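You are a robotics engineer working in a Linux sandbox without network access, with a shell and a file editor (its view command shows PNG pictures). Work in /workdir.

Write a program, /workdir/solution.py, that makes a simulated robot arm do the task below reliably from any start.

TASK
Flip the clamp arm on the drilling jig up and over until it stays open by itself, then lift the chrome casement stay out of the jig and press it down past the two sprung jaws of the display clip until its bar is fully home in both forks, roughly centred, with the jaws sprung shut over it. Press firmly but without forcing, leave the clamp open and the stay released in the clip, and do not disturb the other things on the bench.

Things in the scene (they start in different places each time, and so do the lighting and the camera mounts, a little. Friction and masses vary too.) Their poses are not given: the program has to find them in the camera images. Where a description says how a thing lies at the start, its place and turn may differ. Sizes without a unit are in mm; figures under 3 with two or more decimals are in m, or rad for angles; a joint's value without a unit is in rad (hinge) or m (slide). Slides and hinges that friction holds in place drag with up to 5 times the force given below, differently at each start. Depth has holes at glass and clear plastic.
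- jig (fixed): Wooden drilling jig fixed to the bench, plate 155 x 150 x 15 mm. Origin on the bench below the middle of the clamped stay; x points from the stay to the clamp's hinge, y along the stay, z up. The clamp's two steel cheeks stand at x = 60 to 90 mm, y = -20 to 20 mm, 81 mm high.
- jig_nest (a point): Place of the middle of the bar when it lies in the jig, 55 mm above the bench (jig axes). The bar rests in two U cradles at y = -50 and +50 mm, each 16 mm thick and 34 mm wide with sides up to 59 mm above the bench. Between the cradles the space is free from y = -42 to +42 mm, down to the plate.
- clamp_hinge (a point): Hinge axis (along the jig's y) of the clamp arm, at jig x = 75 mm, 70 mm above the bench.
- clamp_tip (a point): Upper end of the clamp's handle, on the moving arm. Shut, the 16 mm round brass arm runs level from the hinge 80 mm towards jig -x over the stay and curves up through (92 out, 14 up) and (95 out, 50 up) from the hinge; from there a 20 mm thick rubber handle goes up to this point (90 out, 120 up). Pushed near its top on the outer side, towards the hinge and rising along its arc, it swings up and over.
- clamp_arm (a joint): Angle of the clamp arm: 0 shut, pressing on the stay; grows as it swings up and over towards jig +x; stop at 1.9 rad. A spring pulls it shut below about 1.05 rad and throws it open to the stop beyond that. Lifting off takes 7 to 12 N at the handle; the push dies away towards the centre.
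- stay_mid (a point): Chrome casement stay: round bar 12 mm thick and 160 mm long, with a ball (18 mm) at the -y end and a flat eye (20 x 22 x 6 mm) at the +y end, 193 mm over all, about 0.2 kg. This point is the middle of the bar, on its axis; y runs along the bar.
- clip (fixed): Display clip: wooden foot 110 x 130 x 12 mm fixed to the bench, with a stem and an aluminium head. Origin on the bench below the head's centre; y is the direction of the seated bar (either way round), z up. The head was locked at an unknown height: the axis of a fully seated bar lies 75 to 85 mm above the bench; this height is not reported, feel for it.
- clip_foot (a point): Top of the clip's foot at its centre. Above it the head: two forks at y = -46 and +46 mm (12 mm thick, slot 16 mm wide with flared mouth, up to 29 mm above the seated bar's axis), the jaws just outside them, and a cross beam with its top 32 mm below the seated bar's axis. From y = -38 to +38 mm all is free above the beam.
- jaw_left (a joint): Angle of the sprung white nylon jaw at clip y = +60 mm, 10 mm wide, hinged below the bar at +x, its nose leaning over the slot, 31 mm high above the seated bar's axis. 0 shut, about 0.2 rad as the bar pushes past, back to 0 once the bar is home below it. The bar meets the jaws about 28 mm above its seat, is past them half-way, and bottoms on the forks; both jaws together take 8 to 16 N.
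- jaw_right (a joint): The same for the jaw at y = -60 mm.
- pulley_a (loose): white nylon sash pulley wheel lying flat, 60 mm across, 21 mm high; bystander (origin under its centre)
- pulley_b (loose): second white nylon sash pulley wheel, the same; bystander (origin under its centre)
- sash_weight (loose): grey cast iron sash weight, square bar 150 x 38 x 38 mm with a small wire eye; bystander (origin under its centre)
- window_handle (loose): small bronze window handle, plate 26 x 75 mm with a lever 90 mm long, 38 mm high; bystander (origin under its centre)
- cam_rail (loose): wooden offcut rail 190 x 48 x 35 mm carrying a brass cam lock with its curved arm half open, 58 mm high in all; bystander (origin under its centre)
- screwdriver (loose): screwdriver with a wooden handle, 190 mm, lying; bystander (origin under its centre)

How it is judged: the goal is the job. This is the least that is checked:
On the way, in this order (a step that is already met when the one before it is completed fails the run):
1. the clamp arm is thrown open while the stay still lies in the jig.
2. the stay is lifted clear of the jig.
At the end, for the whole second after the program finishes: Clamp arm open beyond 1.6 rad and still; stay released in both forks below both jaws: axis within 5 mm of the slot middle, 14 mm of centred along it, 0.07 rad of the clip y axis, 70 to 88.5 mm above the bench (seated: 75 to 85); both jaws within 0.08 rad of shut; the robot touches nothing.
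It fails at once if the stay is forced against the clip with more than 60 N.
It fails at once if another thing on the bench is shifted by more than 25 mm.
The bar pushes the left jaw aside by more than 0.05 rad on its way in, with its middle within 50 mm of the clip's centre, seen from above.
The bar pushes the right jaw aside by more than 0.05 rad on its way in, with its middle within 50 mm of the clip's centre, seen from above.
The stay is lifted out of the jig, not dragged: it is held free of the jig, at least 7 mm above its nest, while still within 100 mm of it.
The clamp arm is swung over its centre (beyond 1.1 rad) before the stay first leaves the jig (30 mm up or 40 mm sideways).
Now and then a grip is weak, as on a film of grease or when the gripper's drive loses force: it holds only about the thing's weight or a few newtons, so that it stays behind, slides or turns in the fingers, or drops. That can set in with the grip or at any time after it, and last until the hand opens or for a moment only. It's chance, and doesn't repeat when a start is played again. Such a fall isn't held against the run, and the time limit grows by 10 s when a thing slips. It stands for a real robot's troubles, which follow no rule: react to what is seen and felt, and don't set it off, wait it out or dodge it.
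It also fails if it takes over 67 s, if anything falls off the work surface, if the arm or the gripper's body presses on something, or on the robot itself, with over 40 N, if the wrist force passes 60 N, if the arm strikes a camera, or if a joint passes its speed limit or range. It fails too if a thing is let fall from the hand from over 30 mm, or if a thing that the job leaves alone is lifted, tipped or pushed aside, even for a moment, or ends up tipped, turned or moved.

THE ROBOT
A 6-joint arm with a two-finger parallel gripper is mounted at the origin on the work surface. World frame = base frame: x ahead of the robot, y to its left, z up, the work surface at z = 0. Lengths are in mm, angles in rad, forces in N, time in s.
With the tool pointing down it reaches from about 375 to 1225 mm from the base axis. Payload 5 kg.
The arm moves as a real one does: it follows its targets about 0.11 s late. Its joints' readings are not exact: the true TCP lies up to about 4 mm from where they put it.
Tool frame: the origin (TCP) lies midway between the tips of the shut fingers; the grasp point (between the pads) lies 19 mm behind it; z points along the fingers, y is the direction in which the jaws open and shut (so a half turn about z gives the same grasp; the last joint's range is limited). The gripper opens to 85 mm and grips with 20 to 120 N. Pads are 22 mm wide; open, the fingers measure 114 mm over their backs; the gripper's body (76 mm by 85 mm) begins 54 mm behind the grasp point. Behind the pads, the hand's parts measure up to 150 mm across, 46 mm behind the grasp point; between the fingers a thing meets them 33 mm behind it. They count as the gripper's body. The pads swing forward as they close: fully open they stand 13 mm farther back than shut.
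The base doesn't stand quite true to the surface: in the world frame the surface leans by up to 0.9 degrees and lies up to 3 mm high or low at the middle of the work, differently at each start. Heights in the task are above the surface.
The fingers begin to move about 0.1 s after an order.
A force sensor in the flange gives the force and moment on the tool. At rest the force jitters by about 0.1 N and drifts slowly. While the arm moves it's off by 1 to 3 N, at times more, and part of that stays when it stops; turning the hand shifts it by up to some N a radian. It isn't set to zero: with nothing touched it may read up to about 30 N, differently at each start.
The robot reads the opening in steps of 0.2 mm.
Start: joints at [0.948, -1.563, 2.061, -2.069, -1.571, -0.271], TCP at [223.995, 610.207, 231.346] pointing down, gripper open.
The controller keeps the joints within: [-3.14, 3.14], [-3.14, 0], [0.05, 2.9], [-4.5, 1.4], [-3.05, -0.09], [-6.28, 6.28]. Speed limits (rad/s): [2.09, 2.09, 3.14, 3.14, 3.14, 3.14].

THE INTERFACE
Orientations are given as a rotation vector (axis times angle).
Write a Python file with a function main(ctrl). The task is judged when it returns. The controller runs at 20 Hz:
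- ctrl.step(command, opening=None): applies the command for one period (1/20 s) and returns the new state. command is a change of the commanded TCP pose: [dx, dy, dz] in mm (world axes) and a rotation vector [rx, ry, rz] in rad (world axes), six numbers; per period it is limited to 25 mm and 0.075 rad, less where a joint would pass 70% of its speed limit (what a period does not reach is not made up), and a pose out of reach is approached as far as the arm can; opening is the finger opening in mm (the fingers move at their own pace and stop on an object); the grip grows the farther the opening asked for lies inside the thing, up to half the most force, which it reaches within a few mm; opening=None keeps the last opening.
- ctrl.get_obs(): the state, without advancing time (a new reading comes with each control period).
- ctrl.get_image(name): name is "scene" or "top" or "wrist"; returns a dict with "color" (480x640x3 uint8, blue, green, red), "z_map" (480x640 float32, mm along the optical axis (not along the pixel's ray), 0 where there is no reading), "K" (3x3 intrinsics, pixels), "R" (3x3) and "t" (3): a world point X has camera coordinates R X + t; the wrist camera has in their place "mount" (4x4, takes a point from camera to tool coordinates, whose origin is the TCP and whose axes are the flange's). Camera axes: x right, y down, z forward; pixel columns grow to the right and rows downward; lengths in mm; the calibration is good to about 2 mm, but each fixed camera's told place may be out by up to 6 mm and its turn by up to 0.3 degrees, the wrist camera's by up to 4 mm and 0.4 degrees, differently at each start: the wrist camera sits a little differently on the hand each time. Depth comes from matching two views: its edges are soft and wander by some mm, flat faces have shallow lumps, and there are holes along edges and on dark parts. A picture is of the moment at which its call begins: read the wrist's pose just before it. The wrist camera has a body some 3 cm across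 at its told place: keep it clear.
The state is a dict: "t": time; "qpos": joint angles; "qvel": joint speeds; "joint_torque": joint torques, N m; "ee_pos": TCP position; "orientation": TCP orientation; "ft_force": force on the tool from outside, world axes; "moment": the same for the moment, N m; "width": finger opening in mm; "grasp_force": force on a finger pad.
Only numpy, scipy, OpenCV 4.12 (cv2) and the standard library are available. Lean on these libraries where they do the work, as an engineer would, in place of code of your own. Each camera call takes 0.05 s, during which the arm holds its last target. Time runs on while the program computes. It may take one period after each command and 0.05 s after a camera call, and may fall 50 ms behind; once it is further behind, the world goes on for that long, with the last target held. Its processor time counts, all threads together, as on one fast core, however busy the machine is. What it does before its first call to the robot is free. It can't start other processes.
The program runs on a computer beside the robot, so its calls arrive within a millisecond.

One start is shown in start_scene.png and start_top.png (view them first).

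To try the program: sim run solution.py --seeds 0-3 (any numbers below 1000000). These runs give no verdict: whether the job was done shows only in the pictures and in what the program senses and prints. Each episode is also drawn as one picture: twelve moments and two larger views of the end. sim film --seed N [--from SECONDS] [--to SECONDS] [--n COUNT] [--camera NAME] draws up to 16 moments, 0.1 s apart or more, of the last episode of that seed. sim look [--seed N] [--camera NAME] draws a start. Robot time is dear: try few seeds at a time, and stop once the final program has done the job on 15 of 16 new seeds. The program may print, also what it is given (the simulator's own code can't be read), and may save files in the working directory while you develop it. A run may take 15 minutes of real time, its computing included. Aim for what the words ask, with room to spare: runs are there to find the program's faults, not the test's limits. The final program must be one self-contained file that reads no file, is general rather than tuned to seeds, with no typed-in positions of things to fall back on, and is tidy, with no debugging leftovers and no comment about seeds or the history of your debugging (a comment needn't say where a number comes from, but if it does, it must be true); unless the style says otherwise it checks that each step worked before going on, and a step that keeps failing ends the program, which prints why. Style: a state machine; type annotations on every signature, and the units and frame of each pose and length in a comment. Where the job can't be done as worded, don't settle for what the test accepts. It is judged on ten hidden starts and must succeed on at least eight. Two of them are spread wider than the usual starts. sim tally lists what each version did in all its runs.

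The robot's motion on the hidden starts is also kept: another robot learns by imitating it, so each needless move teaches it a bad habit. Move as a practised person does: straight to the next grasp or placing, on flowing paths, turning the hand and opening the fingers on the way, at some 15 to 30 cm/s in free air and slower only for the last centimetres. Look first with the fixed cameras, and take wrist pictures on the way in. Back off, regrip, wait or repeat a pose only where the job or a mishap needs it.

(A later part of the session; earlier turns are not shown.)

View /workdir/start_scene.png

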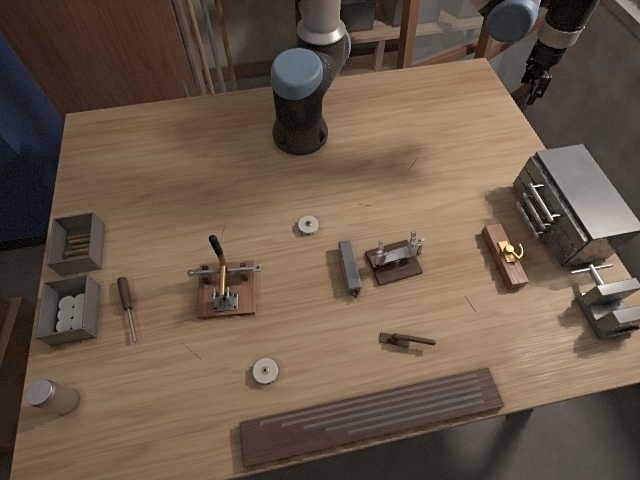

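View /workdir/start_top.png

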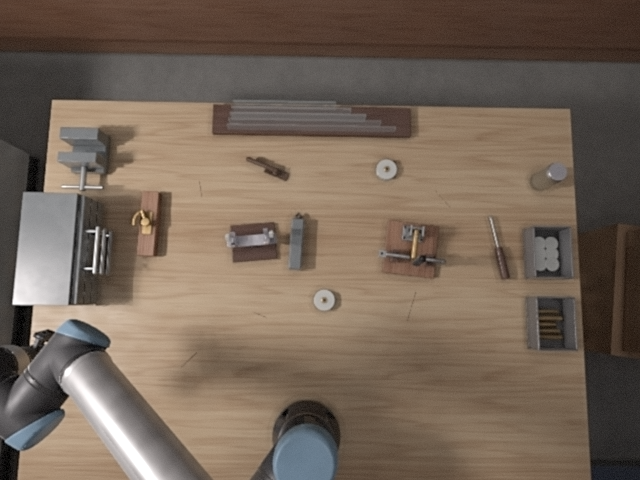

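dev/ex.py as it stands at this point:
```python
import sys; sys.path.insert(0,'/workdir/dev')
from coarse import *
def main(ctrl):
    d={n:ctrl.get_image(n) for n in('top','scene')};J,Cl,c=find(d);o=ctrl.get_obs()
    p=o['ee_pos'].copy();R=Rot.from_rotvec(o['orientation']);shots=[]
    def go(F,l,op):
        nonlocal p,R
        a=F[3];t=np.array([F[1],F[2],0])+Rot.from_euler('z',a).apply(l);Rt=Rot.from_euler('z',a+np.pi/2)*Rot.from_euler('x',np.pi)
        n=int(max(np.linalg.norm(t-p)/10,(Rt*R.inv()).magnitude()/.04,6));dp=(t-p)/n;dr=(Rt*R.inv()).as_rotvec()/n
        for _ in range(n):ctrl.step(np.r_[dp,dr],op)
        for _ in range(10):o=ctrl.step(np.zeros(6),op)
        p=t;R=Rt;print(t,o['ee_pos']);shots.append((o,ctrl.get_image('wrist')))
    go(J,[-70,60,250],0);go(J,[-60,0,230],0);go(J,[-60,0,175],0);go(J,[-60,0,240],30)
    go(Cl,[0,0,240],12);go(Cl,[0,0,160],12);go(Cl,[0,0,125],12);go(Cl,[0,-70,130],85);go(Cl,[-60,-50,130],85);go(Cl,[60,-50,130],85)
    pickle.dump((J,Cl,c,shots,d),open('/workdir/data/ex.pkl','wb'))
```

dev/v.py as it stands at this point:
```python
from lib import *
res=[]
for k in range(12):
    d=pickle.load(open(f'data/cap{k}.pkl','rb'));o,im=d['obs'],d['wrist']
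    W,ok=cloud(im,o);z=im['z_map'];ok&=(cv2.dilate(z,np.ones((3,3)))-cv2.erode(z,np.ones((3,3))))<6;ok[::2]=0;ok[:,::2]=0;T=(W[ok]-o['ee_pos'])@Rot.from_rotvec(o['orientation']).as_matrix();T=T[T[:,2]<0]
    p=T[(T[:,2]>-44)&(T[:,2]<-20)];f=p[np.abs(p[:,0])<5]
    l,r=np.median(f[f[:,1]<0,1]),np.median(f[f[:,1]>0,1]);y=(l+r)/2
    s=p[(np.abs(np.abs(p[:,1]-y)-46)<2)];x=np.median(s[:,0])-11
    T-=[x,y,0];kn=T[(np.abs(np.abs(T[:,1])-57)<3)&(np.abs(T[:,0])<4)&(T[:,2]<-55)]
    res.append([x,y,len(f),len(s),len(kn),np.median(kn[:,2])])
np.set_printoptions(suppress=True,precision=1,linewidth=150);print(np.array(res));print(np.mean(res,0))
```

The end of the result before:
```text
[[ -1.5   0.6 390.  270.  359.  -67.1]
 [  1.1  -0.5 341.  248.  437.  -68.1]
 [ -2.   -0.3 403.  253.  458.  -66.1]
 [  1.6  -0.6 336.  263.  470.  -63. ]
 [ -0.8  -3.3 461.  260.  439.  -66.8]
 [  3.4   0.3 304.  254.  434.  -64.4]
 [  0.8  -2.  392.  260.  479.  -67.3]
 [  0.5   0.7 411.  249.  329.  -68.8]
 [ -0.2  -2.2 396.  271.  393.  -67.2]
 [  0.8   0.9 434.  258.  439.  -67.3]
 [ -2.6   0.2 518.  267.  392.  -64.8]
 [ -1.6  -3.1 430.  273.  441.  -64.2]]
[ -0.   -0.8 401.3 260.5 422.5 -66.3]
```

```bash
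cd /workdir; cat > solution.py <<'E'
"""Throw the jig's clamp open, lift the casement stay out and press it into the display clip.

Lengths are in mm, angles in rad, forces in N, times in s. A Pose is a 4x4 matrix that takes
points from a thing's own frame to the world frame, unless its comment names another frame.
The jig, clip, stay and tool frames are those of the task. The bench frame is the world frame
levelled onto the bench as one picture shows it.
"""
from __future__ import annotations

from collections import Counter
from dataclasses import dataclass
from enum import Enum, auto
from itertools import product
from typing import Any, Callable, Iterator, Sequence

import cv2
import numpy as np
from scipy.interpolate import BSpline
from scipy.optimize import least_squares
from scipy.spatial.transform import Rotation

Array = np.ndarray
Pose = np.ndarray
Image = dict[str, Array]
Via = tuple[Pose, float]  # TCP pose (world) that shapes a path, and the speed there in mm/s

PERIOD = 0.05  # s
TRIES = 5  # times a state may be entered

# Motion
FAST, NEAR, TOUCH, CREEP = 280.0, 140.0, 40.0, 8.0  # mm/s
ACCELERATION = 700.0  # mm/s^2
TURN_LENGTH = 250.0  # mm of path that a turn of the hand by 1 rad counts for
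HOVER_HEIGHT = 180.0  # mm, TCP above the bench: clear of the open clamp
CARRY_HEIGHT = 190.0  # mm, bar above the bench: clear of the open clamp
OVER_HANDLE = 235.0  # mm, TCP above the bench: clear of the shut clamp's handle
INNER_RADIUS = 450.0  # mm from the base axis, for the middle of a long move

# Hand (mm, tool frame)
GAP = 34.0  # opening around the bar
GRASP_DEPTH = 19.0  # bar's axis behind the TCP
HELD_WIDTH = (8.0, 16.0)  # opening with the bar between the pads
PAD_SIDE_X = 11.0  # side of the pads that faces the wrist camera
KNUCKLE_Z = -66.3  # back face of the knuckles of the open hand

# Forces (N)
BUMP_FORCE = 10.0  # ends a reach that should touch nothing
SEAT_FORCE = 16.0  # the bar has bottomed in the forks
JAM_FORCE = 32.0  # ends any push

# Jig (mm and rad, jig frame)
HINGE = np.array([75.0, 0.0, 70.0])
NEST = np.array([0.0, 0.0, 55.0])
CLAMP_STOP = 1.9
CLAMP_OPEN = 1.7  # least angle taken as open
CLAMP_THROWN = 1.3  # the handle is pushed this far, well past the spring's centre
PUSH_POINT = np.array([-114.0, 0.0, 108.0])  # middle of the shut fingertips from the hinge, clamp shut
FINGERTIP_RADIUS = 12.0

# Clip (mm, clip frame)
SEAT_RANGE = (75.0, 85.0)  # height of the seated bar's axis
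BEAM_DROP = 32.0  # top of the cross beam below the seat

# Stay (mm, stay frame)
BALL_END, EYE_END = -91.0, 102.0

# Height map of the part of the bench that is searched (mm, bench frame)
AREA_MIN, AREA_MAX, CELL = np.array([250.0, -650.0]), np.array([1000.0, 650.0]), 6.0
MAP_CEILING = 120.0


class Failure(Exception):
    """The job cannot go on."""


# ---------------------------------------------------------------- poses

def pose(position: Sequence[float] = (0, 0, 0), turn: Sequence[float] = (0, 0, 0)) -> Pose:
    """Pose from a position (mm) and a rotation vector (rad), both in the parent frame."""
    matrix = np.eye(4)
    matrix[:3, :3] = cv2.Rodrigues(np.array(turn, float))[0]
    matrix[:3, 3] = position
    return matrix


def frame(origin: Array, x_hint: Array, z_axis: Array) -> Pose:
    """Pose at origin (mm) with the given z axis and its x axis nearest x_hint (parent frame)."""
    z = z_axis / np.linalg.norm(z_axis)
    x = x_hint - (x_hint @ z) * z
    x /= np.linalg.norm(x)
    return np.vstack([np.column_stack([x, np.cross(z, x), z, origin]), [0, 0, 0, 1]])


def outward(own: Pose, points: Array) -> Array:
    """Points (mm) from a pose's own frame to its parent frame."""
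    return points @ own[:3, :3].T + own[:3, 3]


def inward(own: Pose, points: Array) -> Array:
    """Points (mm) from a pose's parent frame to its own frame."""
    return (points - own[:3, 3]) @ own[:3, :3]


def raised(start: Pose, rise: float) -> Pose:
    """The pose moved up by rise (mm, world z)."""
    return pose((0, 0, rise)) @ start


def change(start: Pose, end: Pose) -> Array:
    """Shift (mm) and rotation vector (rad) from one pose to another, world axes."""
    turn = Rotation.from_matrix(end[:3, :3] @ start[:3, :3].T).as_rotvec()
    return np.concatenate([end[:3, 3] - start[:3, 3], turn])


def changed(start: Pose, delta: Array) -> Pose:
    """The pose after a shift (mm) and rotation vector (rad), world axes."""
    end = pose(turn=delta[3:]) @ start
    end[:3, 3] = start[:3, 3] + delta[:3]
    return end


def toward(axis: Array, reference: Array) -> Array:
    """The axis or its opposite, whichever is nearer the reference direction."""
    return axis if axis @ reference >= 0 else -axis


# ---------------------------------------------------------------- shapes
# Each function gives the signed distance (mm) of points (N x 3, mm, the thing's frame).

def box(points: Array, centre: Sequence[float], half: Sequence[float]) -> Array:
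    x, y, z = (np.abs(points - centre) - half).T
    outside = np.sqrt(np.maximum(x, 0) ** 2 + np.maximum(y, 0) ** 2 + np.maximum(z, 0) ** 2)
    return outside + np.minimum(np.maximum(np.maximum(x, y), z), 0)


def rod(points: Array, start: Sequence[float], end: Sequence[float], radius: float) -> Array:
    axis, offset = np.subtract(end, start), points - start
    offset = offset - np.clip(offset @ axis / (axis @ axis), 0, 1)[:, None] * axis
    return np.sqrt(np.einsum("ij,ij->i", offset, offset)) - radius


def stay_shape(points: Array) -> Array:
    bar = rod(points, (0, -80, 0), (0, 76, 0), 6)
    ball = np.linalg.norm(points - (0, -82, 0), axis=1) - 9
    return np.minimum.reduce([bar, ball, box(points, (0, 91, 0), (10, 11, 3))])


def clamp_shape(points: Array, angle: float) -> Array:
    """The clamp arm at an angle (rad), jig frame."""
    local = inward(pose(HINGE, (0, angle, 0)), points)
    return np.minimum.reduce([rod(local, (0, 0, 0), (-80, 0, 0), 8),
                              rod(local, (-80, 0, 0), (-92, 0, 14), 8),
                              rod(local, (-92, 0, 14), (-95, 0, 50), 8),
                              rod(local, (-95, 0, 50), (-90, 0, 120), 10)])


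def jig_shape(points: Array) -> Array:
    """Plate, cradles, and the clamp's base, cheeks and pin."""
    folded = np.abs(points)
    return np.minimum.reduce([box(points, (30, 0, -15), (77.5, 75, 30)),
                              box(folded, (0, 50, 30), (17, 8, 19)),
                              box(folded, (12.5, 50, 40), (4.5, 8, 19)),
                              box(points, (75, 0, 10), (23, 28, 9)),
                              box(np.c_[points[:, 0], folded[:, 1:]], (75, 18, 48), (15, 2, 33)),
                              rod(points, (75, -19, 70), (75, 19, 70), 5)])


def loaded_jig_shape(points: Array) -> Array:
    """The jig with the stay clamped in it."""
    return np.minimum.reduce([jig_shape(points), clamp_shape(points, 0), stay_shape(points - NEST)])


def clip_shape(points: Array, seat: float) -> Array:
    """Foot, stem, beam and forks, for a seat height (mm above the bench)."""
    head = np.abs(points) - (0, 0, seat)
    flare = inward(pose((16, 46, 21), (0, 0.6, 0)), head)
    return np.minimum.reduce([box(points, (0, 0, -18), (55, 65, 30)),
                              rod(points, (0, 0, 0), (0, 0, 25), 14),
                              box(head, (0, 0, -BEAM_DROP - 5), (15, 70, 5)),
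                              box(head, (0, 46, -20), (14, 6, 14)),
                              box(head, (11, 46, -2), (3, 6, 18)),
                              box(flare, (0, 0, 0), (2.2, 6, 8.5))])


def jaws_shape(points: Array, seat: float) -> Array:
    """Both jaws, shut, for a seat height (mm above the bench)."""
    head = np.c_[points[:, 0], np.abs(points[:, 1]), points[:, 2] - seat]
    nose = inward(pose((4, 60, 20), (0, 0.52, 0)), head)
    return np.minimum(box(head, (13, 60, -7), (3, 5, 25)), box(nose, (0, 0, 0), (2.5, 5, 10.5)))


def whole_clip_shape(points: Array, seat: float = float(np.mean(SEAT_RANGE))) -> Array:
    return np.minimum(clip_shape(points, seat), jaws_shape(points, seat))


def in_hand_space(points: Array, gap: float) -> Array:
    """Which points (mm, tool frame) the hand, opened by gap (mm), would meet on its way in."""
    back = -points[:, 2]
    half_x = np.interp(back, (36, 40, 66, 70), (13, 22, 22, 44))
    half_y = np.interp(back, (0, 8, 36, 46, 85), gap / 2 + np.array([9, 16, 16, 34, 55]))
    return (back > -1.5) & (np.abs(points[:, 0]) < half_x) & (np.abs(points[:, 1]) < half_y)


# ---------------------------------------------------------------- seeing

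def thinned(points: Array, most: int) -> Array:
    """At most so many of the points, evenly drawn."""
    return points[np.linspace(0, len(points) - 1, min(most, len(points))).astype(int)]


def camera_points(image: Image, stride: int, edge: float, keep: Array | bool = True) -> Array:
    """Points (mm, camera frame) of a depth picture, less those on depth steps over edge (mm)."""
    depth, k = image["z_map"], image["K"]
    steps = cv2.morphologyEx(depth, cv2.MORPH_GRADIENT, np.ones((3, 3), np.uint8))
    rows, columns = np.nonzero(((depth > 0) & (steps < edge) & keep)[::stride, ::stride])
    rows, columns = rows * stride, columns * stride
    z = depth[rows, columns]
    return np.column_stack([(columns - k[0, 2]) / k[0, 0] * z, (rows - k[1, 2]) / k[1, 1] * z, z])


def fixed_points(image: Image, keep: Array | bool = True) -> Array:
    """Points (mm, world) that a fixed camera sees in the searched area."""
    points = (camera_points(image, 1, 60, keep) - image["t"]) @ image["R"]
    return points[((points[:, :2] > AREA_MIN) & (points[:, :2] < AREA_MAX)).all(axis=1)]


def mount_error(image: Image) -> Array:
    """Error (mm, tool frame) of the wrist camera's told place, from its view of the open hand."""
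    x, y, z = outward(image["mount"], camera_points(image, 2, 6)).T
    pads = (z > -44) & (z < -20) & (np.abs(y) < 60)
    dy = np.mean([np.median(y[pads & (np.abs(x) < 5) & (side * y > 0)]) for side in (-1, 1)])
    dx = np.median(x[pads & (np.abs(np.abs(y - dy) - 46) < 2)]) - PAD_SIDE_X
    knuckles = (np.abs(np.abs(y - dy) - 57) < 3) & (np.abs(x - dx) < 4) & (z < -55)
    error = np.array([dx, dy, np.median(z[knuckles]) - KNUCKLE_Z])
    return np.where(np.abs(error) < 6, error, 0.0)


def bench_frame(points: Array) -> Pose:
    """The bench frame, from a plane fitted to the points (mm, world) near z = 0."""
    low = thinned(points[np.abs(points[:, 2]) < 30], 3000)
    if len(low) < 100:
        raise Failure("the bench is not in the picture")
    design = np.c_[low[:, :2], np.ones(len(low))]
    plane = np.array([0, 0, np.percentile(low[:, 2], 35)])
    for band in (9, 7, 5, 4, 3):
        close = np.abs(design @ plane - low[:, 2]) < band
        plane = np.linalg.lstsq(design[close], low[close, 2], rcond=None)[0]
    return frame(np.array([0, 0, plane[2]]), np.array([1.0, 0, 0]), np.array([-plane[0], -plane[1], 1]))


def map_cells(points: Array) -> tuple[Array, Array]:
    """Row and column in the height map of points (mm, bench frame)."""
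    cells = (np.clip(points[:, :2], AREA_MIN, AREA_MAX - 1) - AREA_MIN) // CELL
    return cells[:, 0].astype(int), cells[:, 1].astype(int)


def height_map(points: Array) -> Array:
    """Greatest height (mm) in each cell of the points (mm, bench frame)."""
    heights = np.zeros(np.ceil((AREA_MAX - AREA_MIN) / CELL).astype(int), np.float32)
    np.maximum.at(heights, map_cells(points), points[:, 2].astype(np.float32))
    return np.minimum(heights, MAP_CEILING)


def templates(shape: Callable[[Array], Array], sweep: float) -> dict[float, Array]:
    """Height maps (mm) of a fixture about its origin, by its turn about z (rad) up to sweep."""
    side, levels = np.arange(-23, 24) * CELL, np.arange(3, MAP_CEILING + 1, 3.0)
    grid = np.stack(np.meshgrid(side, side, levels, indexing="ij"), axis=-1)
    maps = {}
    for yaw in np.arange(0, sweep, np.radians(10)):
        solid = shape(inward(pose(turn=(0, 0, yaw)), grid.reshape(-1, 3))) < 2.5
        maps[yaw] = (solid.reshape(grid.shape[:3]) * levels).max(axis=2).astype(np.float32)
    return maps


def match(heights: Array, maps: dict[float, Array]) -> Pose:
    """Pose (bench frame) at which a fixture's templates best fit the height map."""
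    found = []
    for yaw, template in maps.items():
        mask = (template > 0).astype(np.float32)
        cost = cv2.matchTemplate(heights, template, cv2.TM_SQDIFF, mask=mask) / mask.sum()
        least, _, (column, row), _ = cv2.minMaxLoc(cost)
        found.append((least, yaw, *(AREA_MIN + (np.array([row, column]) + len(template) / 2) * CELL)))
    _, yaw, x, y = min(found)
    return pose((x, y, 0), (0, 0, yaw))


def settle(residuals: Callable[[Array], Array], start: Sequence[float], noise: float) -> Array:
    """Parameters that minimise the residuals (mm), with little regard for those far over noise."""
    return least_squares(residuals, start, loss="cauchy", f_scale=noise, x_scale="jac",
                         ftol=1e-3, max_nfev=15).x


def fit_fixture(points: Array, bench: Pose, guess: Pose, shape: Callable[..., Array],
                sizes: Sequence[float], noise: float) -> tuple[Pose, Array] | None:
    """Pose of a fixture on the bench, and its free sizes (mm), from points (mm, world) near a guess.

    Gives None if the shape does not explain the points to within the noise (mm).
    """
    origin = outward(bench, inward(bench, guess[:3, 3]) * (1, 1, 0))
    start = frame(origin, guess[:3, 0], bench[:3, 2])
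    local = inward(start, points)
    local = local[(np.abs(local[:, :2]) < 135).all(axis=1)]
    upper, lower = thinned(local[local[:, 2] > 25], 2500), thinned(local[local[:, 2] <= 25], 1200)
    upper = thinned(upper[shape(upper, *sizes) < 18], 500)
    lower = thinned(lower[np.abs(shape(lower * (1, 1, 0), *sizes)) < 18], 300)
    if len(upper) < 100:
        return None
    sample = np.vstack([upper, lower])

    def shift(p: Array) -> Pose:
        return pose((p[0], p[1], 0), (0, 0, p[2]))

    def residuals(p: Array) -> Array:
        moved = inward(shift(p), sample)
        return np.minimum(shape(moved, *p[3:]), moved[:, 2])

    best = settle(residuals, settle(residuals, (0, 0, 0, *sizes), 5.0), noise)
    if np.mean(np.abs(residuals(best)[:len(upper)]) < 2.5 * noise) < 0.6:
        return None
    return start @ shift(best), best[3:]


def clamp_angle(points: Array) -> float | None:
    """Angle (rad) of the clamp arm from points (mm, jig frame); None if it is not seen."""
    near = thinned(points[(np.abs(points[:, 1]) < 14) & (points[:, 2] > 88)], 300)
    angles = np.arange(0, CLAMP_STOP + 0.1, 0.05)
    votes = [np.sum(np.abs(clamp_shape(near, angle)) < 3) for angle in angles]
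    return float(angles[np.argmax(votes)]) if max(votes) > 30 else None


def longest_bar(points: Array) -> tuple[Pose, Array] | None:
    """The best-filled straight run among points (mm, world): a pose with y along it, and its points."""
    if len(points) < 30:
        return None
    sample = thinned(points, 400)
    first, second = sample[np.random.default_rng(0).integers(len(sample), size=(2, 80))]
    axes = (second - first) / (np.linalg.norm(second - first, axis=1, keepdims=True) + 1e-6)
    apart = np.linalg.norm(np.cross(sample - first[:, None], axes[:, None]), axis=2)
    best = np.argmax((apart < 7).sum(axis=1) * (np.linalg.norm(second - first, axis=1) > 30))
    run = points[np.linalg.norm(np.cross(points - first[best], axes[best]), axis=1) < 15]
    run = run[np.argsort(run @ axes[best])]
    run = max(np.split(run, np.nonzero(np.diff(run @ axes[best]) > 45)[0] + 1), key=len)
    if len(run) < 30 or np.ptp(run @ axes[best]) < 45:
        return None
    line = cv2.fitLine(thinned(run, 400).astype(np.float32), cv2.DIST_HUBER, 0, 0.01, 0.01).ravel()
    axis = line[:3].astype(float)
    across = np.cross(axis, (1e-6, 0, 1))
    return frame(line[3:].astype(float), across, np.cross(across, axis)), run


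def fit_stay(points: Array, expected: Array) -> Pose | None:
    """Pose of the stay among points (mm, world).

    Where neither end shows, its middle is put level with expected (mm, world).
    """
    bar = longest_bar(points)
    if bar is None:
        return None
    line, sample = bar[0] @ pose((0, 0, -4.5)), thinned(bar[1], 300)
    guesses = []
    for flip in (0, np.pi):
        flipped = line @ pose(turn=(0, 0, flip))
        along = inward(flipped, sample)[:, 1]
        middles = ((inward(flipped, expected)[1], 0.9), (along.min() - BALL_END, 1.0), (along.max() - EYE_END, 1.0))
        for (middle, weight), roll in product(middles, np.arange(0, np.pi, np.pi / 6)):
            guess = flipped @ pose((0, middle, 0), (0, roll, 0))
            guesses.append((weight * np.mean(np.minimum(np.abs(stay_shape(inward(guess, sample))), 5)), guess))
    start = min(guesses, key=lambda scored: scored[0])[1]
    local = inward(start, sample)

    def residuals(p: Array) -> Array:
        stay_put = (0.1 * p[1], p[4])  # slide and roll are free when no end shows
        return np.append(stay_shape(inward(pose(p[:3], p[3:]), local)), stay_put)

    best = settle(residuals, np.zeros(6), 1.0)
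    return start @ pose(best[:3], best[3:]) if np.mean(np.abs(residuals(best)) < 1.5) > 0.75 else None


def plan_grasp(stay: Pose, points: Array, tool: Pose) -> tuple[Pose, float] | None:
    """TCP pose and opening (mm) that take the stay near its middle and clear all other points (mm, world)."""
    near = inward(stay, points[np.linalg.norm(points[:, :2] - stay[:2, 3], axis=1) < 100])
    near = near[stay_shape(near) > 3.5]
    obstacles = outward(stay, near[np.unique(np.round(near / 2.5) @ (1, 1e3, 1e6), return_index=True)[1]])
    axis = toward(stay[:3, 1], tool[:3, 0])
    upright = frame(stay[:3, 3], axis, axis * axis[2] - (0, 0, 1))
    options = product((0, 8, -8, 16, -16, 22, -22), (GRASP_DEPTH, 13, 8, 5, 3.5), (0, 0.25, -0.25, 0.5, -0.5), (GAP, 22))
    for along, depth, lean, gap in sorted(options, key=lambda o: abs(o[0]) - o[1] + 60 * abs(o[2]) - o[3]):
        grasp = upright @ pose((along, 0, 0), (lean, 0, 0)) @ pose((0, 0, depth))
        if np.sum(in_hand_space(inward(grasp, obstacles), gap)) < 3:
            return grasp, gap
    return None


@dataclass
class View:
    """One wrist picture."""
    tool: Pose  # TCP when it was taken
    points: Array  # mm, world, the hand left out
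    bench: Pose  # bench frame


# ---------------------------------------------------------------- moving

class Arm:
    """The robot, moved along smooth paths."""

    def __init__(self, ctrl: Any) -> None:
        self.ctrl = ctrl
        self.obs = ctrl.get_obs()
        self.target = self.tool()  # commanded TCP pose
        self.last_step = np.zeros(6)  # mm and rad per period, world axes
        self.force_zero = self.obs["ft_force"]  # N, world axes

    def tool(self) -> Pose:
        """Measured TCP pose."""
        return pose(self.obs["ee_pos"], self.obs["orientation"])

    def tare(self) -> None:
        self.force_zero = self.obs["ft_force"]

    def load(self) -> Array:
        """Force on the tool since the last tare (N, world axes)."""
        return self.obs["ft_force"] - self.force_zero

    def holds_bar(self) -> bool:
        return HELD_WIDTH[0] < self.obs["width"] < HELD_WIDTH[1]

    def step(self, delta: Array, opening: float | None = None) -> None:
        """Change the target by delta (mm and rad, world axes) for one period; opening in mm."""
        self.obs = self.ctrl.step(delta, opening)
        self.target, self.last_step = changed(self.target, delta), delta

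    def coast(self) -> None:
        """Keep moving for one period, between two computations."""
        self.step(self.last_step)

    def hold(self, opening: float | None = None) -> None:
        """Stand for one period; opening in mm."""
        self.step(np.zeros(6), opening)

    def plan(self, vias: Sequence[Via], stop: bool) -> list[Pose]:
        """TCP poses, one a period, on a spline that leaves in the present direction of travel."""
        scale = np.repeat([1.0, TURN_LENGTH], 3)
        velocity = self.last_step * scale / PERIOD
        speed = float(np.linalg.norm(velocity))
        controls = [np.append(change(self.target, via) * scale, pace) for via, pace in vias]
        if speed > 2 * CREEP:
            controls.insert(0, np.append(velocity * max(0.08, speed / (2 * ACCELERATION)), max(speed, vias[0][1])))
        controls.insert(0, np.append(np.zeros(6), controls[0][6]))
        degree = min(2, len(controls) - 1)
        knots = np.r_[np.zeros(degree), np.linspace(0, 1, len(controls) - degree + 1), np.ones(degree)]
        samples = BSpline(knots, controls, degree)(np.linspace(0, 1, 30 * len(controls)))
        path, speeds = samples[:, :6], samples[:, 6]

        legs = np.diff(path, axis=0)
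        lengths = np.linalg.norm(legs, axis=1) + 1e-9
        bends = np.linalg.norm(np.diff(legs / lengths[:, None], axis=0), axis=1) / lengths[1:]
        speeds[1:-1] = np.minimum(speeds[1:-1], np.sqrt(2 * ACCELERATION / (bends + 1e-9)))
        speeds[0], speeds[-1] = speed, 0 if stop else speeds[-1]
        gain = 2 * ACCELERATION * np.r_[0, np.cumsum(lengths)]  # of squared speed, along the path
        squared = np.minimum.accumulate(speeds ** 2 - gain) + gain
        squared = np.minimum.accumulate((squared + gain)[::-1])[::-1] - gain
        speeds = np.sqrt(np.maximum(squared, 1.0))
        times = np.r_[0, np.cumsum(2 * lengths / (speeds[1:] + speeds[:-1]))]
        ticks = np.linspace(0, times[-1], max(1, round(times[-1] / PERIOD)) + 1)[1:]
        offsets = np.column_stack([np.interp(ticks, times, column) for column in path.T]) / scale
        return [changed(self.target, offset) for offset in offsets]

    def follow(self, vias: Sequence[Via], opening: float | None = None, stop: bool = True) -> Iterator[None]:
        """Move along the vias, yielding after each period; opening in mm."""
        for target in self.plan(vias, stop):
            self.step(change(self.target, target), opening)
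            yield
        if stop:
            self.last_step = np.zeros(6)

    def glide(self, vias: Sequence[Via], opening: float | None = None, stop: bool = True,
              limit: float = JAM_FORCE) -> bool:
        """Move along the vias; False if the load passed limit (N) and the arm was halted."""
        for _ in self.follow(vias, opening, stop):
            if np.linalg.norm(self.load()) > limit:
                self.halt()
                return False
        return True

    def halt(self) -> None:
        """Take the target back to where the arm is."""
        self.step(change(self.target, self.tool()))
        self.last_step = np.zeros(6)


# ---------------------------------------------------------------- the job

class State(Enum):
    SURVEY = auto()
    FLIP = auto()
    FIND = auto()
    GRASP = auto()
    CARRY = auto()
    PRESS = auto()
    RELEASE = auto()
    DONE = auto()


class Job:
    """The state machine. Each state does one step, checks it and names the next state."""

    arm: Arm
    mount_shift: Array  # mm, tool frame: error of the wrist camera's told place
    first_images: dict[str, Image]  # the fixed cameras' pictures at the start
    clutter: Array  # mm, height map of the bystanders
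    map_shift: Array  # mm, world: from the wrist camera's places to the height map's
    jig: Pose
    clip: Pose
    seat: float  # mm, height of the seated bar's axis, clip frame
    stay: Pose  # where the stay was last known to be
    held: Pose  # the stay in the tool frame
    view: View  # the latest wrist picture

    def __init__(self, ctrl: Any) -> None:
        self.ctrl = ctrl
        self.jig_maps = templates(loaded_jig_shape, 2 * np.pi)
        self.clip_maps = templates(whole_clip_shape, np.pi)
        self.entries: Counter[State] = Counter()
        self.trouble = ""

    def run(self) -> None:
        steps = {State.SURVEY: self.survey, State.FLIP: self.flip, State.FIND: self.find,
                 State.GRASP: self.grasp, State.CARRY: self.carry, State.PRESS: self.press,
                 State.RELEASE: self.release}
        self.arm = Arm(self.ctrl)
        self.mount_shift = mount_error(self.ctrl.get_image("wrist"))
        state = State.SURVEY
        while state is not State.DONE:
            self.entries[state] += 1
            if self.entries[state] > TRIES:
                raise Failure(f"{state.name} was tried {TRIES} times; last trouble: {self.trouble}")
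            state = steps[state]()

    def setback(self, trouble: str, state: State) -> State:
        """Report a failed check and go on with the state that mends it."""
        self.trouble = trouble
        print(f"{self.arm.obs['t']:.1f} s: {trouble}")
        return state

    # ------------------------------------------------------------ states

    def survey(self) -> State:
        """Find the jig, the clip and the bystanders with the fixed cameras."""
        self.first_images = {name: self.ctrl.get_image(name) for name in ("top", "scene")}
        points = fixed_points(self.first_images["top" if self.entries[State.SURVEY] % 2 else "scene"])
        bench = bench_frame(points)
        heights = height_map(inward(bench, points))
        jig = fit_fixture(points, bench, bench @ match(heights, self.jig_maps), loaded_jig_shape, (), 3.0)
        if jig is None:
            return self.setback("the fixed camera does not show the jig", State.SURVEY)
        heights = self.erased(heights, jig[0], jig_shape)
        clip = fit_fixture(points, bench, bench @ match(heights, self.clip_maps), clip_shape,
                           (np.mean(SEAT_RANGE),), 3.0)
        if clip is None:
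            return self.setback("the fixed camera does not show the clip", State.SURVEY)
        self.jig, self.clip, self.seat = jig[0], clip[0], float(np.clip(clip[1][0], *SEAT_RANGE))
        self.map_shift = np.zeros(3)
        others = cv2.medianBlur(self.erased(heights, self.clip, whole_clip_shape), 3)
        self.clutter = cv2.dilate(np.where(others > 10, others + 6, 0).astype(np.float32), np.ones((3, 3)))
        return State.FLIP

    def flip(self) -> State:
        """Push the handle over its centre with the shut fingers, then look at the stay from above."""
        arm = self.arm
        side = np.sign(inward(self.jig, arm.target[:3, 3])[1])
        look = self.hand_at(self.jig, (-68, 30 * side, OVER_HANDLE - 10))
        if not arm.glide([*self.crossing(raised(look, 20), OVER_HANDLE), (look, NEAR)], opening=0, stop=False):
            raise Failure("the hand hit something on its way to the jig")
        self.look()
        fit = fit_fixture(self.view.points, self.view.bench, self.jig, loaded_jig_shape, (), 1.0)
        if fit is None:
            return self.setback("the wrist camera does not show the jig", State.FLIP)
        shift = self.jig[:3, 3] - fit[0][:3, 3]
        self.map_shift, self.clip, self.jig = self.map_shift + shift, pose(-shift) @ self.clip, fit[0]
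        arm.coast()

        def push(angle: float) -> Array:
            """TCP (mm, jig frame) that holds the handle at an angle (rad)."""
            return outward(pose(HINGE, (0, angle, 0)), PUSH_POINT) - (0, 0, FINGERTIP_RADIUS)

        lead_in = [(self.hand_at(self.jig, push(0) + (-26, 0, 2)), NEAR),
                   (self.hand_at(self.jig, push(0) + (-6, 0, -1)), 2 * TOUCH)]
        arc = [(self.hand_at(self.jig, push(angle)), np.interp(angle, (0, 0.3), (2 * TOUCH, 180)))
               for angle in np.linspace(0, CLAMP_THROWN, 11)]
        arm.tare()
        if not arm.glide(lead_in + arc):
            return self.setback("the handle would not give way", State.FLIP)

        self.stay = self.jig @ pose(NEST)
        back = [(self.hand_at(self.jig, (35, 0, HOVER_HEIGHT + 25)), FAST),
                (self.hand_at(self.jig, (8, 0, HOVER_HEIGHT - 10)), NEAR)]
        arm.glide(back, opening=GAP, stop=False)
        self.look()
        angle = clamp_angle(inward(self.jig, self.view.points))
        if angle is None or angle < CLAMP_OPEN:
            return self.setback("the clamp did not stay open", State.FLIP)
        arm.coast()
        stay = self.stay_in_view()
        if stay is None:
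            return self.setback("the stay is not seen in the jig", State.FIND)
        self.stay = stay
        arm.coast()
        return State.GRASP

    def find(self) -> State:
        """After a mishap, look from above until the stay is seen twice in the same place."""
        for _ in range(TRIES):
            tool = self.arm.target
            place = np.append(self.stay[:2, 3], np.clip(self.stay[2, 3] + 110, HOVER_HEIGHT, OVER_HANDLE))
            hover = frame(place, toward(self.stay[:3, 1], tool[:3, 0]), -self.jig[:3, 2])
            self.arm.glide([*self.crossing(hover, HOVER_HEIGHT), (hover, NEAR)], opening=GAP)
            self.look()
            stay = self.stay_in_view()
            if stay is None:
                self.stay = self.stay_from_afar()
                continue
            moved = np.linalg.norm(stay[:3, 3] - self.stay[:3, 3])
            self.stay = stay
            if moved < 15:
                return State.GRASP
        raise Failure("the stay cannot be found lying still")

    def grasp(self) -> State:
        """Reach down and close on the bar."""
        arm = self.arm
        plan = plan_grasp(self.stay, self.view.points, arm.target)
        if plan is None:
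            return self.setback("there is no room for the fingers around the stay", State.FIND)
        grasp, gap = plan
        above = float(np.clip(arm.target[2, 3] - grasp[2, 3] - 25, 45, 100))
        reach = [(grasp @ pose((0, 0, -above)), FAST), (grasp @ pose((0, 0, -0.5 * above)), FAST),
                 (grasp @ pose((0, 0, -12)), 2 * TOUCH), (grasp, TOUCH)]
        arm.tare()
        if not arm.glide(reach, opening=gap, limit=BUMP_FORCE):
            if np.linalg.norm(arm.target[:3, 3] - grasp[:3, 3]) > 5:
                return self.setback("the fingers bumped into something", State.FIND)
            arm.glide([(arm.target @ pose((0, 0, -1.5)), TOUCH)])
        for _ in range(round(1.0 / PERIOD)):
            width = arm.obs["width"]
            arm.hold(opening=0)
            if width < HELD_WIDTH[1] and width - arm.obs["width"] < 0.3:
                break
        if not arm.holds_bar():
            return self.setback("the fingers did not close on the bar", State.FIND)
        self.held = np.linalg.inv(arm.tool()) @ self.stay
        self.held[1, 3] = 0  # the pads centre the bar
        return State.PRESS if self.lies_in_forks(self.stay) else State.CARRY

    def carry(self) -> State:
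        """Lift the stay, bring it over the clip, and measure the clip and the stay in the hand."""
        arm = self.arm
        start, over = arm.target, self.placing(CARRY_HEIGHT - self.seat)
        lifted = raised(start, CARRY_HEIGHT - (start @ self.held)[2, 3])
        travel = change(lifted, over)
        lead = min(70 / (np.linalg.norm(travel[:3]) + 1e-6), 0.3)
        path = [(raised(start, 15), 2 * TOUCH), (raised(start, 50), FAST), (lifted, FAST),
                (changed(lifted, lead * travel), FAST), (changed(lifted, (1 - lead / 3) * travel), FAST),
                (changed(self.placing(80), -lead / 8 * travel), 0.7 * NEAR)]
        arm.tare()
        for _ in arm.follow(path, stop=False):
            if not arm.holds_bar():
                return self.setback("the stay slipped out of the fingers", State.FIND)
            if np.linalg.norm(arm.load()) > JAM_FORCE:
                arm.halt()
                raise Failure("the stay caught on something while it was carried")
            self.stay = arm.tool() @ self.held

        self.look()
        tool, points = self.view.tool, self.view.points
        local = inward(tool, points)
        on_bar = (np.abs(local[:, 1]) < 14) & (np.linalg.norm(local, axis=1) < 135) & (
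            inward(self.clip, points)[:, 2] > self.seat + 40)
        if not self.refit_clip(points[~on_bar]):
            return self.setback("the wrist camera does not show the clip", State.CARRY)
        arm.coast()
        stay = fit_stay(points[on_bar], (tool @ self.held)[:3, 3])
        if stay is None:
            return self.setback("the stay is not seen in the hand", State.CARRY)
        self.held = np.linalg.inv(tool) @ stay
        return State.PRESS

    def press(self) -> State:
        """Lower the bar past the jaws until it bottoms on the forks."""
        arm = self.arm
        seated = self.placing(0)
        spare = min(-inward(self.clip, seated[:3, 3])[2] + self.seat - BEAM_DROP + 4, -3)  # mm, negative
        height = self.over_seat(arm.target)
        stages = ((58, NEAR), (44, 2 * TOUCH), (32, TOUCH), (20, TOUCH), (8, TOUCH), (3, CREEP), (spare, CREEP))
        for _ in arm.follow([(self.placing(rise), speed) for rise, speed in stages if rise < height - 5 or rise < 0]):
            if not arm.holds_bar():
                return self.setback("the stay slipped out of the fingers", State.FIND)
            self.stay = arm.tool() @ self.held
            height = self.over_seat(arm.tool())
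            if height > 38 and np.linalg.norm(arm.load()) < BUMP_FORCE / 2:
                arm.tare()
            if height < 4 and arm.load()[2] > SEAT_FORCE:
                break
            if np.linalg.norm(arm.load()) > JAM_FORCE:
                arm.halt()
                if height > 14:
                    return self.setback("the bar jammed in the mouth of the clip", State.CARRY)
                break
        return State.RELEASE

    def release(self) -> State:
        """Let go, rise, and see that the bar is home with the jaws shut over it."""
        arm = self.arm
        arm.halt()
        for _ in range(round(1.0 / PERIOD)):
            arm.hold(opening=GAP)
            if arm.obs["width"] > HELD_WIDTH[1] + 2:
                break
        arm.tare()
        arm.glide([(raised(arm.target, 20), NEAR), (raised(arm.target, 90), FAST)])
        self.look()
        self.refit_clip(self.view.points)
        stay = self.stay_in_view()
        if stay is None:
            return self.setback("the stay is not seen in the clip", State.FIND)
        self.stay = stay
        if not self.lies_in_forks(stay):
            return self.setback("the stay does not lie in the forks", State.FIND)
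        x, y, z = inward(self.clip, outward(stay, np.array([[0, -46.0, 0], [0, 46.0, 0]]))).T
        if np.abs(x).max() > 4 or abs(y.mean()) > 10 or z.max() - self.seat > 2.5:
            return self.setback("the bar is not home", State.GRASP)
        if not self.jaws_shut():
            return self.setback("the jaws have not shut over the bar", State.GRASP)
        print(f"{arm.obs['t']:.1f} s: the stay is home, {x.mean():.1f} mm across, {y.mean():.1f} mm along, "
              f"{z.mean() - self.seat:.1f} mm over the seat at {self.seat:.1f} mm")
        return State.DONE

    # ------------------------------------------------------------ poses for the hand

    def hand_at(self, fixture: Pose, place: Sequence[float]) -> Pose:
        """TCP pose at a place (mm, fixture frame), pointing down, jaws opening along the fixture's x."""
        along = toward(fixture[:3, 1], self.arm.target[:3, 0])
        return frame(outward(fixture, np.array(place, float)), along, -fixture[:3, 2])

    def crossing(self, goal: Pose, height: float) -> list[Via]:
        """Vias that lead to a goal at no less than height (mm, world z), well out from the base."""
        start = self.arm.target
        vias = []
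        if start[2, 3] < height - 10:
            start = raised(start, height - start[2, 3])
            vias += [(raised(self.arm.target, (height - self.arm.target[2, 3]) / 2), FAST), (start, FAST)]
        if np.linalg.norm(goal[:2, 3] - start[:2, 3]) > 100:
            middle = changed(start, change(start, goal) * 0.7)
            middle[:2, 3] *= max(1.0, INNER_RADIUS / np.linalg.norm(middle[:2, 3]))
            middle[2, 3] = max(middle[2, 3], height)
            vias.append((middle, FAST))
        return vias

    def placing(self, rise: float) -> Pose:
        """TCP pose that holds the bar centred and level, rise (mm, clip z) over its seat."""
        axis = toward(self.held[:3, 1], np.array([1.0, 0, 0]))
        bar_in_tool = frame(self.held[:3, 3], axis, np.array([0, 0, 1.0]) - axis * axis[2])
        return self.hand_at(self.clip, (0, 0, self.seat + rise)) @ np.linalg.inv(bar_in_tool)

    def over_seat(self, tool: Pose) -> float:
        """Height (mm, clip z) of the held bar's middle over its seat, for a TCP pose."""
        return float(inward(self.clip, (tool @ self.held)[:3, 3])[2] - self.seat)

    # ------------------------------------------------------------ looking

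    def look(self) -> None:
        """Take a wrist picture."""
        self.arm.obs = self.ctrl.get_obs()
        tool, image = self.arm.tool(), self.ctrl.get_image("wrist")
        local = outward(image["mount"], camera_points(image, 2, 8)) - self.mount_shift
        x, _, z = local.T
        hand = (z < 4) & (x < np.interp(-z, (36, 42, 65, 75), (15, 24, 24, 50))) & (x > -50)
        points = outward(tool, local[~hand])
        self.view = View(tool, points, bench_frame(points))

    @staticmethod
    def erased(heights: Array, fixture: Pose, shape: Callable[[Array], Array]) -> Array:
        """The height map (mm) without a fixture and what it carries."""
        cells = (np.indices(heights.shape).reshape(2, -1).T + 0.5) * CELL + AREA_MIN
        local = inward(fixture, np.c_[cells, np.zeros(len(cells))]) * (1, 1, 0)
        covered = (shape(local) < 10) | (box(local, (0, 0, 0), (20, 110 if shape is jig_shape else 80, 1)) < 0)
        return np.where(covered.reshape(heights.shape), np.float32(0), heights)

    def refit_clip(self, points: Array) -> bool:
        """Update the clip's pose and seat from wrist points (mm, world); False if it is not seen."""
        local = inward(self.clip, points)
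        clear = (np.abs(local[:, 1]) < 62) | (local[:, 2] < 62)
        fit = fit_fixture(points[clear], self.view.bench, self.clip, clip_shape, (self.seat,), 1.0)
        if fit is None:
            return False
        self.clip, self.seat = fit[0], float(fit[1][0])
        x, y, z = inward(self.clip, points).T
        jaws = (np.abs(np.abs(y) - 60) < 4) & (np.abs(x) < 25) & (np.abs(z - self.seat - 22) < 10)
        if jaws.any() and x[jaws].mean() < 0:
            self.clip = self.clip @ pose(turn=(0, 0, np.pi))
        return True

    def stay_in_view(self) -> Pose | None:
        """Pose of the stay in the wrist picture, among what bench, fixtures and bystanders leave."""
        levelled = inward(self.view.bench, self.view.points)
        floor = np.maximum(self.clutter[map_cells(levelled + self.map_shift)], 4.5)
        points = thinned(self.view.points[levelled[:, 2] > floor], 6000)
        in_jig = inward(self.jig, points)
        points = points[(jig_shape(in_jig) > 3.5) & (clamp_shape(in_jig, CLAMP_STOP) > 12)]
        points = points[whole_clip_shape(inward(self.clip, points), self.seat) > 3.5]
        return fit_stay(points, self.stay[:3, 3])

    def stay_from_afar(self) -> Pose:
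        """Rough pose of the stay from what is new in the fixed cameras; failing that, a place nearby."""
        bars = []
        for name, first in self.first_images.items():
            image = self.ctrl.get_image(name)
            both = (first["z_map"] > 0) & (image["z_map"] > 0)
            nearer = cv2.medianBlur(np.where(both, first["z_map"] - image["z_map"], 0).astype(np.float32), 3)
            points, bench = fixed_points(image, nearer > 6), bench_frame(fixed_points(first))
            height = inward(bench, points)[:, 2]
            bars.append(longest_bar(points[(height > 4) & (height < MAP_CEILING + 10)
                                           & (clamp_shape(inward(self.jig, points), CLAMP_STOP) > 30)]))
        seen = [bar for bar in bars if bar is not None]
        if seen:
            return pose(-self.map_shift) @ max(seen, key=lambda bar: len(bar[1]))[0]
        return pose(-120 * self.arm.target[:3, 0]) @ self.stay

    def lies_in_forks(self, stay: Pose) -> bool:
        """Whether the bar lies in both forks, home or still on the jaws."""
        x, y, z = inward(self.clip, outward(stay, np.array([[0, -46.0, 0], [0, 46.0, 0]]))).T
        return bool(np.abs(x).max() < 12 and abs(y.mean()) < 20 and np.abs(z - self.seat - 15).max() < 22)

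    def jaws_shut(self) -> bool:
        """Whether what the wrist picture shows of each jaw's nose stands where a shut one does."""
        local = inward(self.clip, self.view.points)
        noses = local[(np.abs(np.abs(local[:, 1]) - 60) < 4) & (np.abs(local[:, 0]) < 25)
                      & (np.abs(local[:, 2] - self.seat - 26) < 6)]
        seen = [nose for nose in (noses[noses[:, 1] > 0], noses[noses[:, 1] < 0]) if len(nose) > 5]
        return bool(seen) and all(np.median(np.abs(jaws_shape(nose, self.seat))) < 2.5 for nose in seen)


def main(ctrl: Any) -> None:
    try:
        Job(ctrl).run()
    except Failure as failure:
        print(f"Stopped: {failure}")
E
cat > dev/off.py <<'E'
import sys,time; sys.path[:0]=['/workdir','/workdir/dev']
import solution as S, pickle, numpy as np
np.set_printoptions(suppress=True,precision=2,linewidth=170)
cv=S.cv2;cv.setNumThreads(1)
class C:
    def get_image(s,n): return s.d[n]
    def get_obs(s): return s.d['obs']
c=C();t=time.time();j=S.Job(c);print('init',time.time()-t)
f=lambda T:np.r_[T[:3,3],np.degrees(np.arctan2(T[1,0],T[0,0]))]
for k in range(12):
    c.d=pickle.load(open(f'data/cap{k}.pkl','rb'));j.arm=S.Arm(c)
    for e in (1,2):
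        j.entries[S.State.SURVEY]=e;t=time.time();r=j.survey();print(k,e,r.name,f(j.jig),f(j.clip),round(j.seat,1),round(time.time()-t,2))
J,Cl,_,shots,d=pickle.load(open('data/ex.pkl','rb'))
c.d=pickle.load(open('data/cap0.pkl','rb'));j.mount_shift=S.mount_error(c.d['wrist']);print(j.mount_shift);j.entries[S.State.SURVEY]=1;j.survey();clip0=j.clip
for k,(o,im) in enumerate(shots):
    c.d={'obs':o,'wrist':im};t=time.time();j.look();t1=time.time()
    if k<4:
        r=S.fit_fixture(j.view.points,j.view.bench,j.jig,S.loaded_jig_shape,(),1.);print(f(r[0]),t1-t,time.time()-t1,S.clamp_angle(S.inward(r[0],j.view.points)))
    else:
        j.clip=clip0;r=j.refit_clip(j.view.points);print(r,f(j.clip),j.seat,t1-t,time.time()-t1,j.jaws_shut())
E
OMP_NUM_THREADS=1 python3 dev/off.py
```

```text
init 2.5732173919677734
0 1 FLIP [514.29 167.57  10.8  -19.08] [ 501.19 -144.55    7.92    8.16] 83.4 0.42
0 2 FLIP [503.07 166.82  10.69 -19.84] [ 492.56 -145.49    7.01    8.76] 83.3 0.31
1 1 FLIP [ 577.36 -235.93   -0.12    2.34] [589.48  88.33   0.38 164.87] 78.4 0.28
1 2 FLIP [ 575.68 -233.06   -4.06    2.92] [551.64 -38.39  -3.94  67.81] 78.8 0.32
2 1 FLIP [567.34 155.32   3.39 -16.26] [ 481.85 -288.92   -1.55  161.69] 79.0 0.3
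2 2 FLIP [556.8  162.18   0.39 -16.82] [ 472.9  -280.96   -6.13  162.51] 79.1 0.29
3 1 FLIP [542.78 135.29  -3.58 -19.42] [ 655.24 -126.87   -4.45  168.92] 78.3 0.27
3 2 FLIP [535.05 131.86   8.24 -17.19] [ 650.01 -128.91    7.7   167.69] 79.5 0.28
4 1 FLIP [ 451.88 -126.51    0.98   19.74] [538.75 513.92   1.58 108.67] 75.0 0.27
4 2 FLIP [ 461.48 -136.73   -1.27   18.24] [561.28 505.93  -2.23 109.68] 75.6 0.28
5 1 FLIP [ 452.93 -148.32   -6.86   -8.67] [563.66 172.83  -2.9  163.87] 78.1 0.28
5 2 FLIP [ 450.23 -151.21    0.02   -8.74] [581.65   3.57   1.17 100.41] 78.2 0.27
6 1 FLIP [ 553.78 -124.17   -1.5   -10.54] [557.42 243.18   2.77  12.51] 77.3 0.28
6 2 FLIP [ 545.53 -117.78    3.2   -11.49] [552.42 248.03   7.9   12.09] 77.6 0.27
7 1 FLIP [476.49 263.62   1.89  -5.04] [ 458.15 -155.98    1.98  172.86] 75.2 0.32
7 2 FLIP [478.09 264.19   7.42  -5.23] [ 464.52 -152.41    5.49   -6.94] 75.0 0.34
8 1 FLIP [429.   216.06   6.5   11.71] [ 624.66 -268.8     6.59  173.58] 75.9 0.33
8 2 FLIP [431.89 216.65  -5.09  11.44] [ 632.67 -266.17   -3.58   -5.41] 76.6 0.33
9 1 FLIP [462.92 -70.79  -1.57  10.04] [534.47 124.05  -3.27  17.01] 75.0 0.3
9 2 FLIP [449.12 -68.38  -0.08  11.14] [711.86 -30.02  -2.39  94.45] 78.8 0.32
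10 1 FLIP [592.66 258.71  -1.98 -20.55] [ 380.17 -256.71    0.38  164.2 ] 82.4 0.32
10 2 FLIP [591.12 255.89  -9.42 -18.78] [568.91 -44.24  -7.78  95.3 ] 79.7 0.31
11 1 FLIP [568.23 174.67   1.66 -15.02] [ 504.96 -204.33   -1.16   14.3 ] 80.3 0.3
11 2 FLIP [568.56 178.75   2.58 -13.37] [ 508.81 -199.62   -0.24   12.86] 81.3 0.28
[-1.55  0.62 -0.84]
[509.21 163.36   5.67 -19.45] 0.01116943359375 0.05309271812438965 0.0
[509.29 163.36   5.42 -19.16] 0.011448860168457031 0.046709537506103516 0.0
[509.86 163.43   5.44 -19.33] 0.011020183563232422 0.04950594902038574 0.0
[509.22 163.31   5.43 -19.3 ] 0.010724544525146484 0.04485940933227539 0.0
True [ 496.74 -151.74    3.11    9.3 ] 83.81617098476892 0.010870695114135742 0.03211855888366699 True
True [ 496.67 -151.03    3.05    8.66] 83.84439401628097 0.010733366012573242 0.03274083137512207 True
True [ 497.01 -150.97    3.02    8.75] 83.82611341157262 0.01061391830444336 0.031035184860229492 True
True [ 497.04 -151.06    2.66    9.29] 83.857645028718 0.011284112930297852 0.03079676628112793 True
True [ 497.15 -150.91    2.34    9.2 ] 83.8610508473543 0.011503219604492188 0.028957843780517578 True
True [ 497.47 -150.89    3.13    9.09] 83.9121004411148 0.009775876998901367 0.03167009353637695 True
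```

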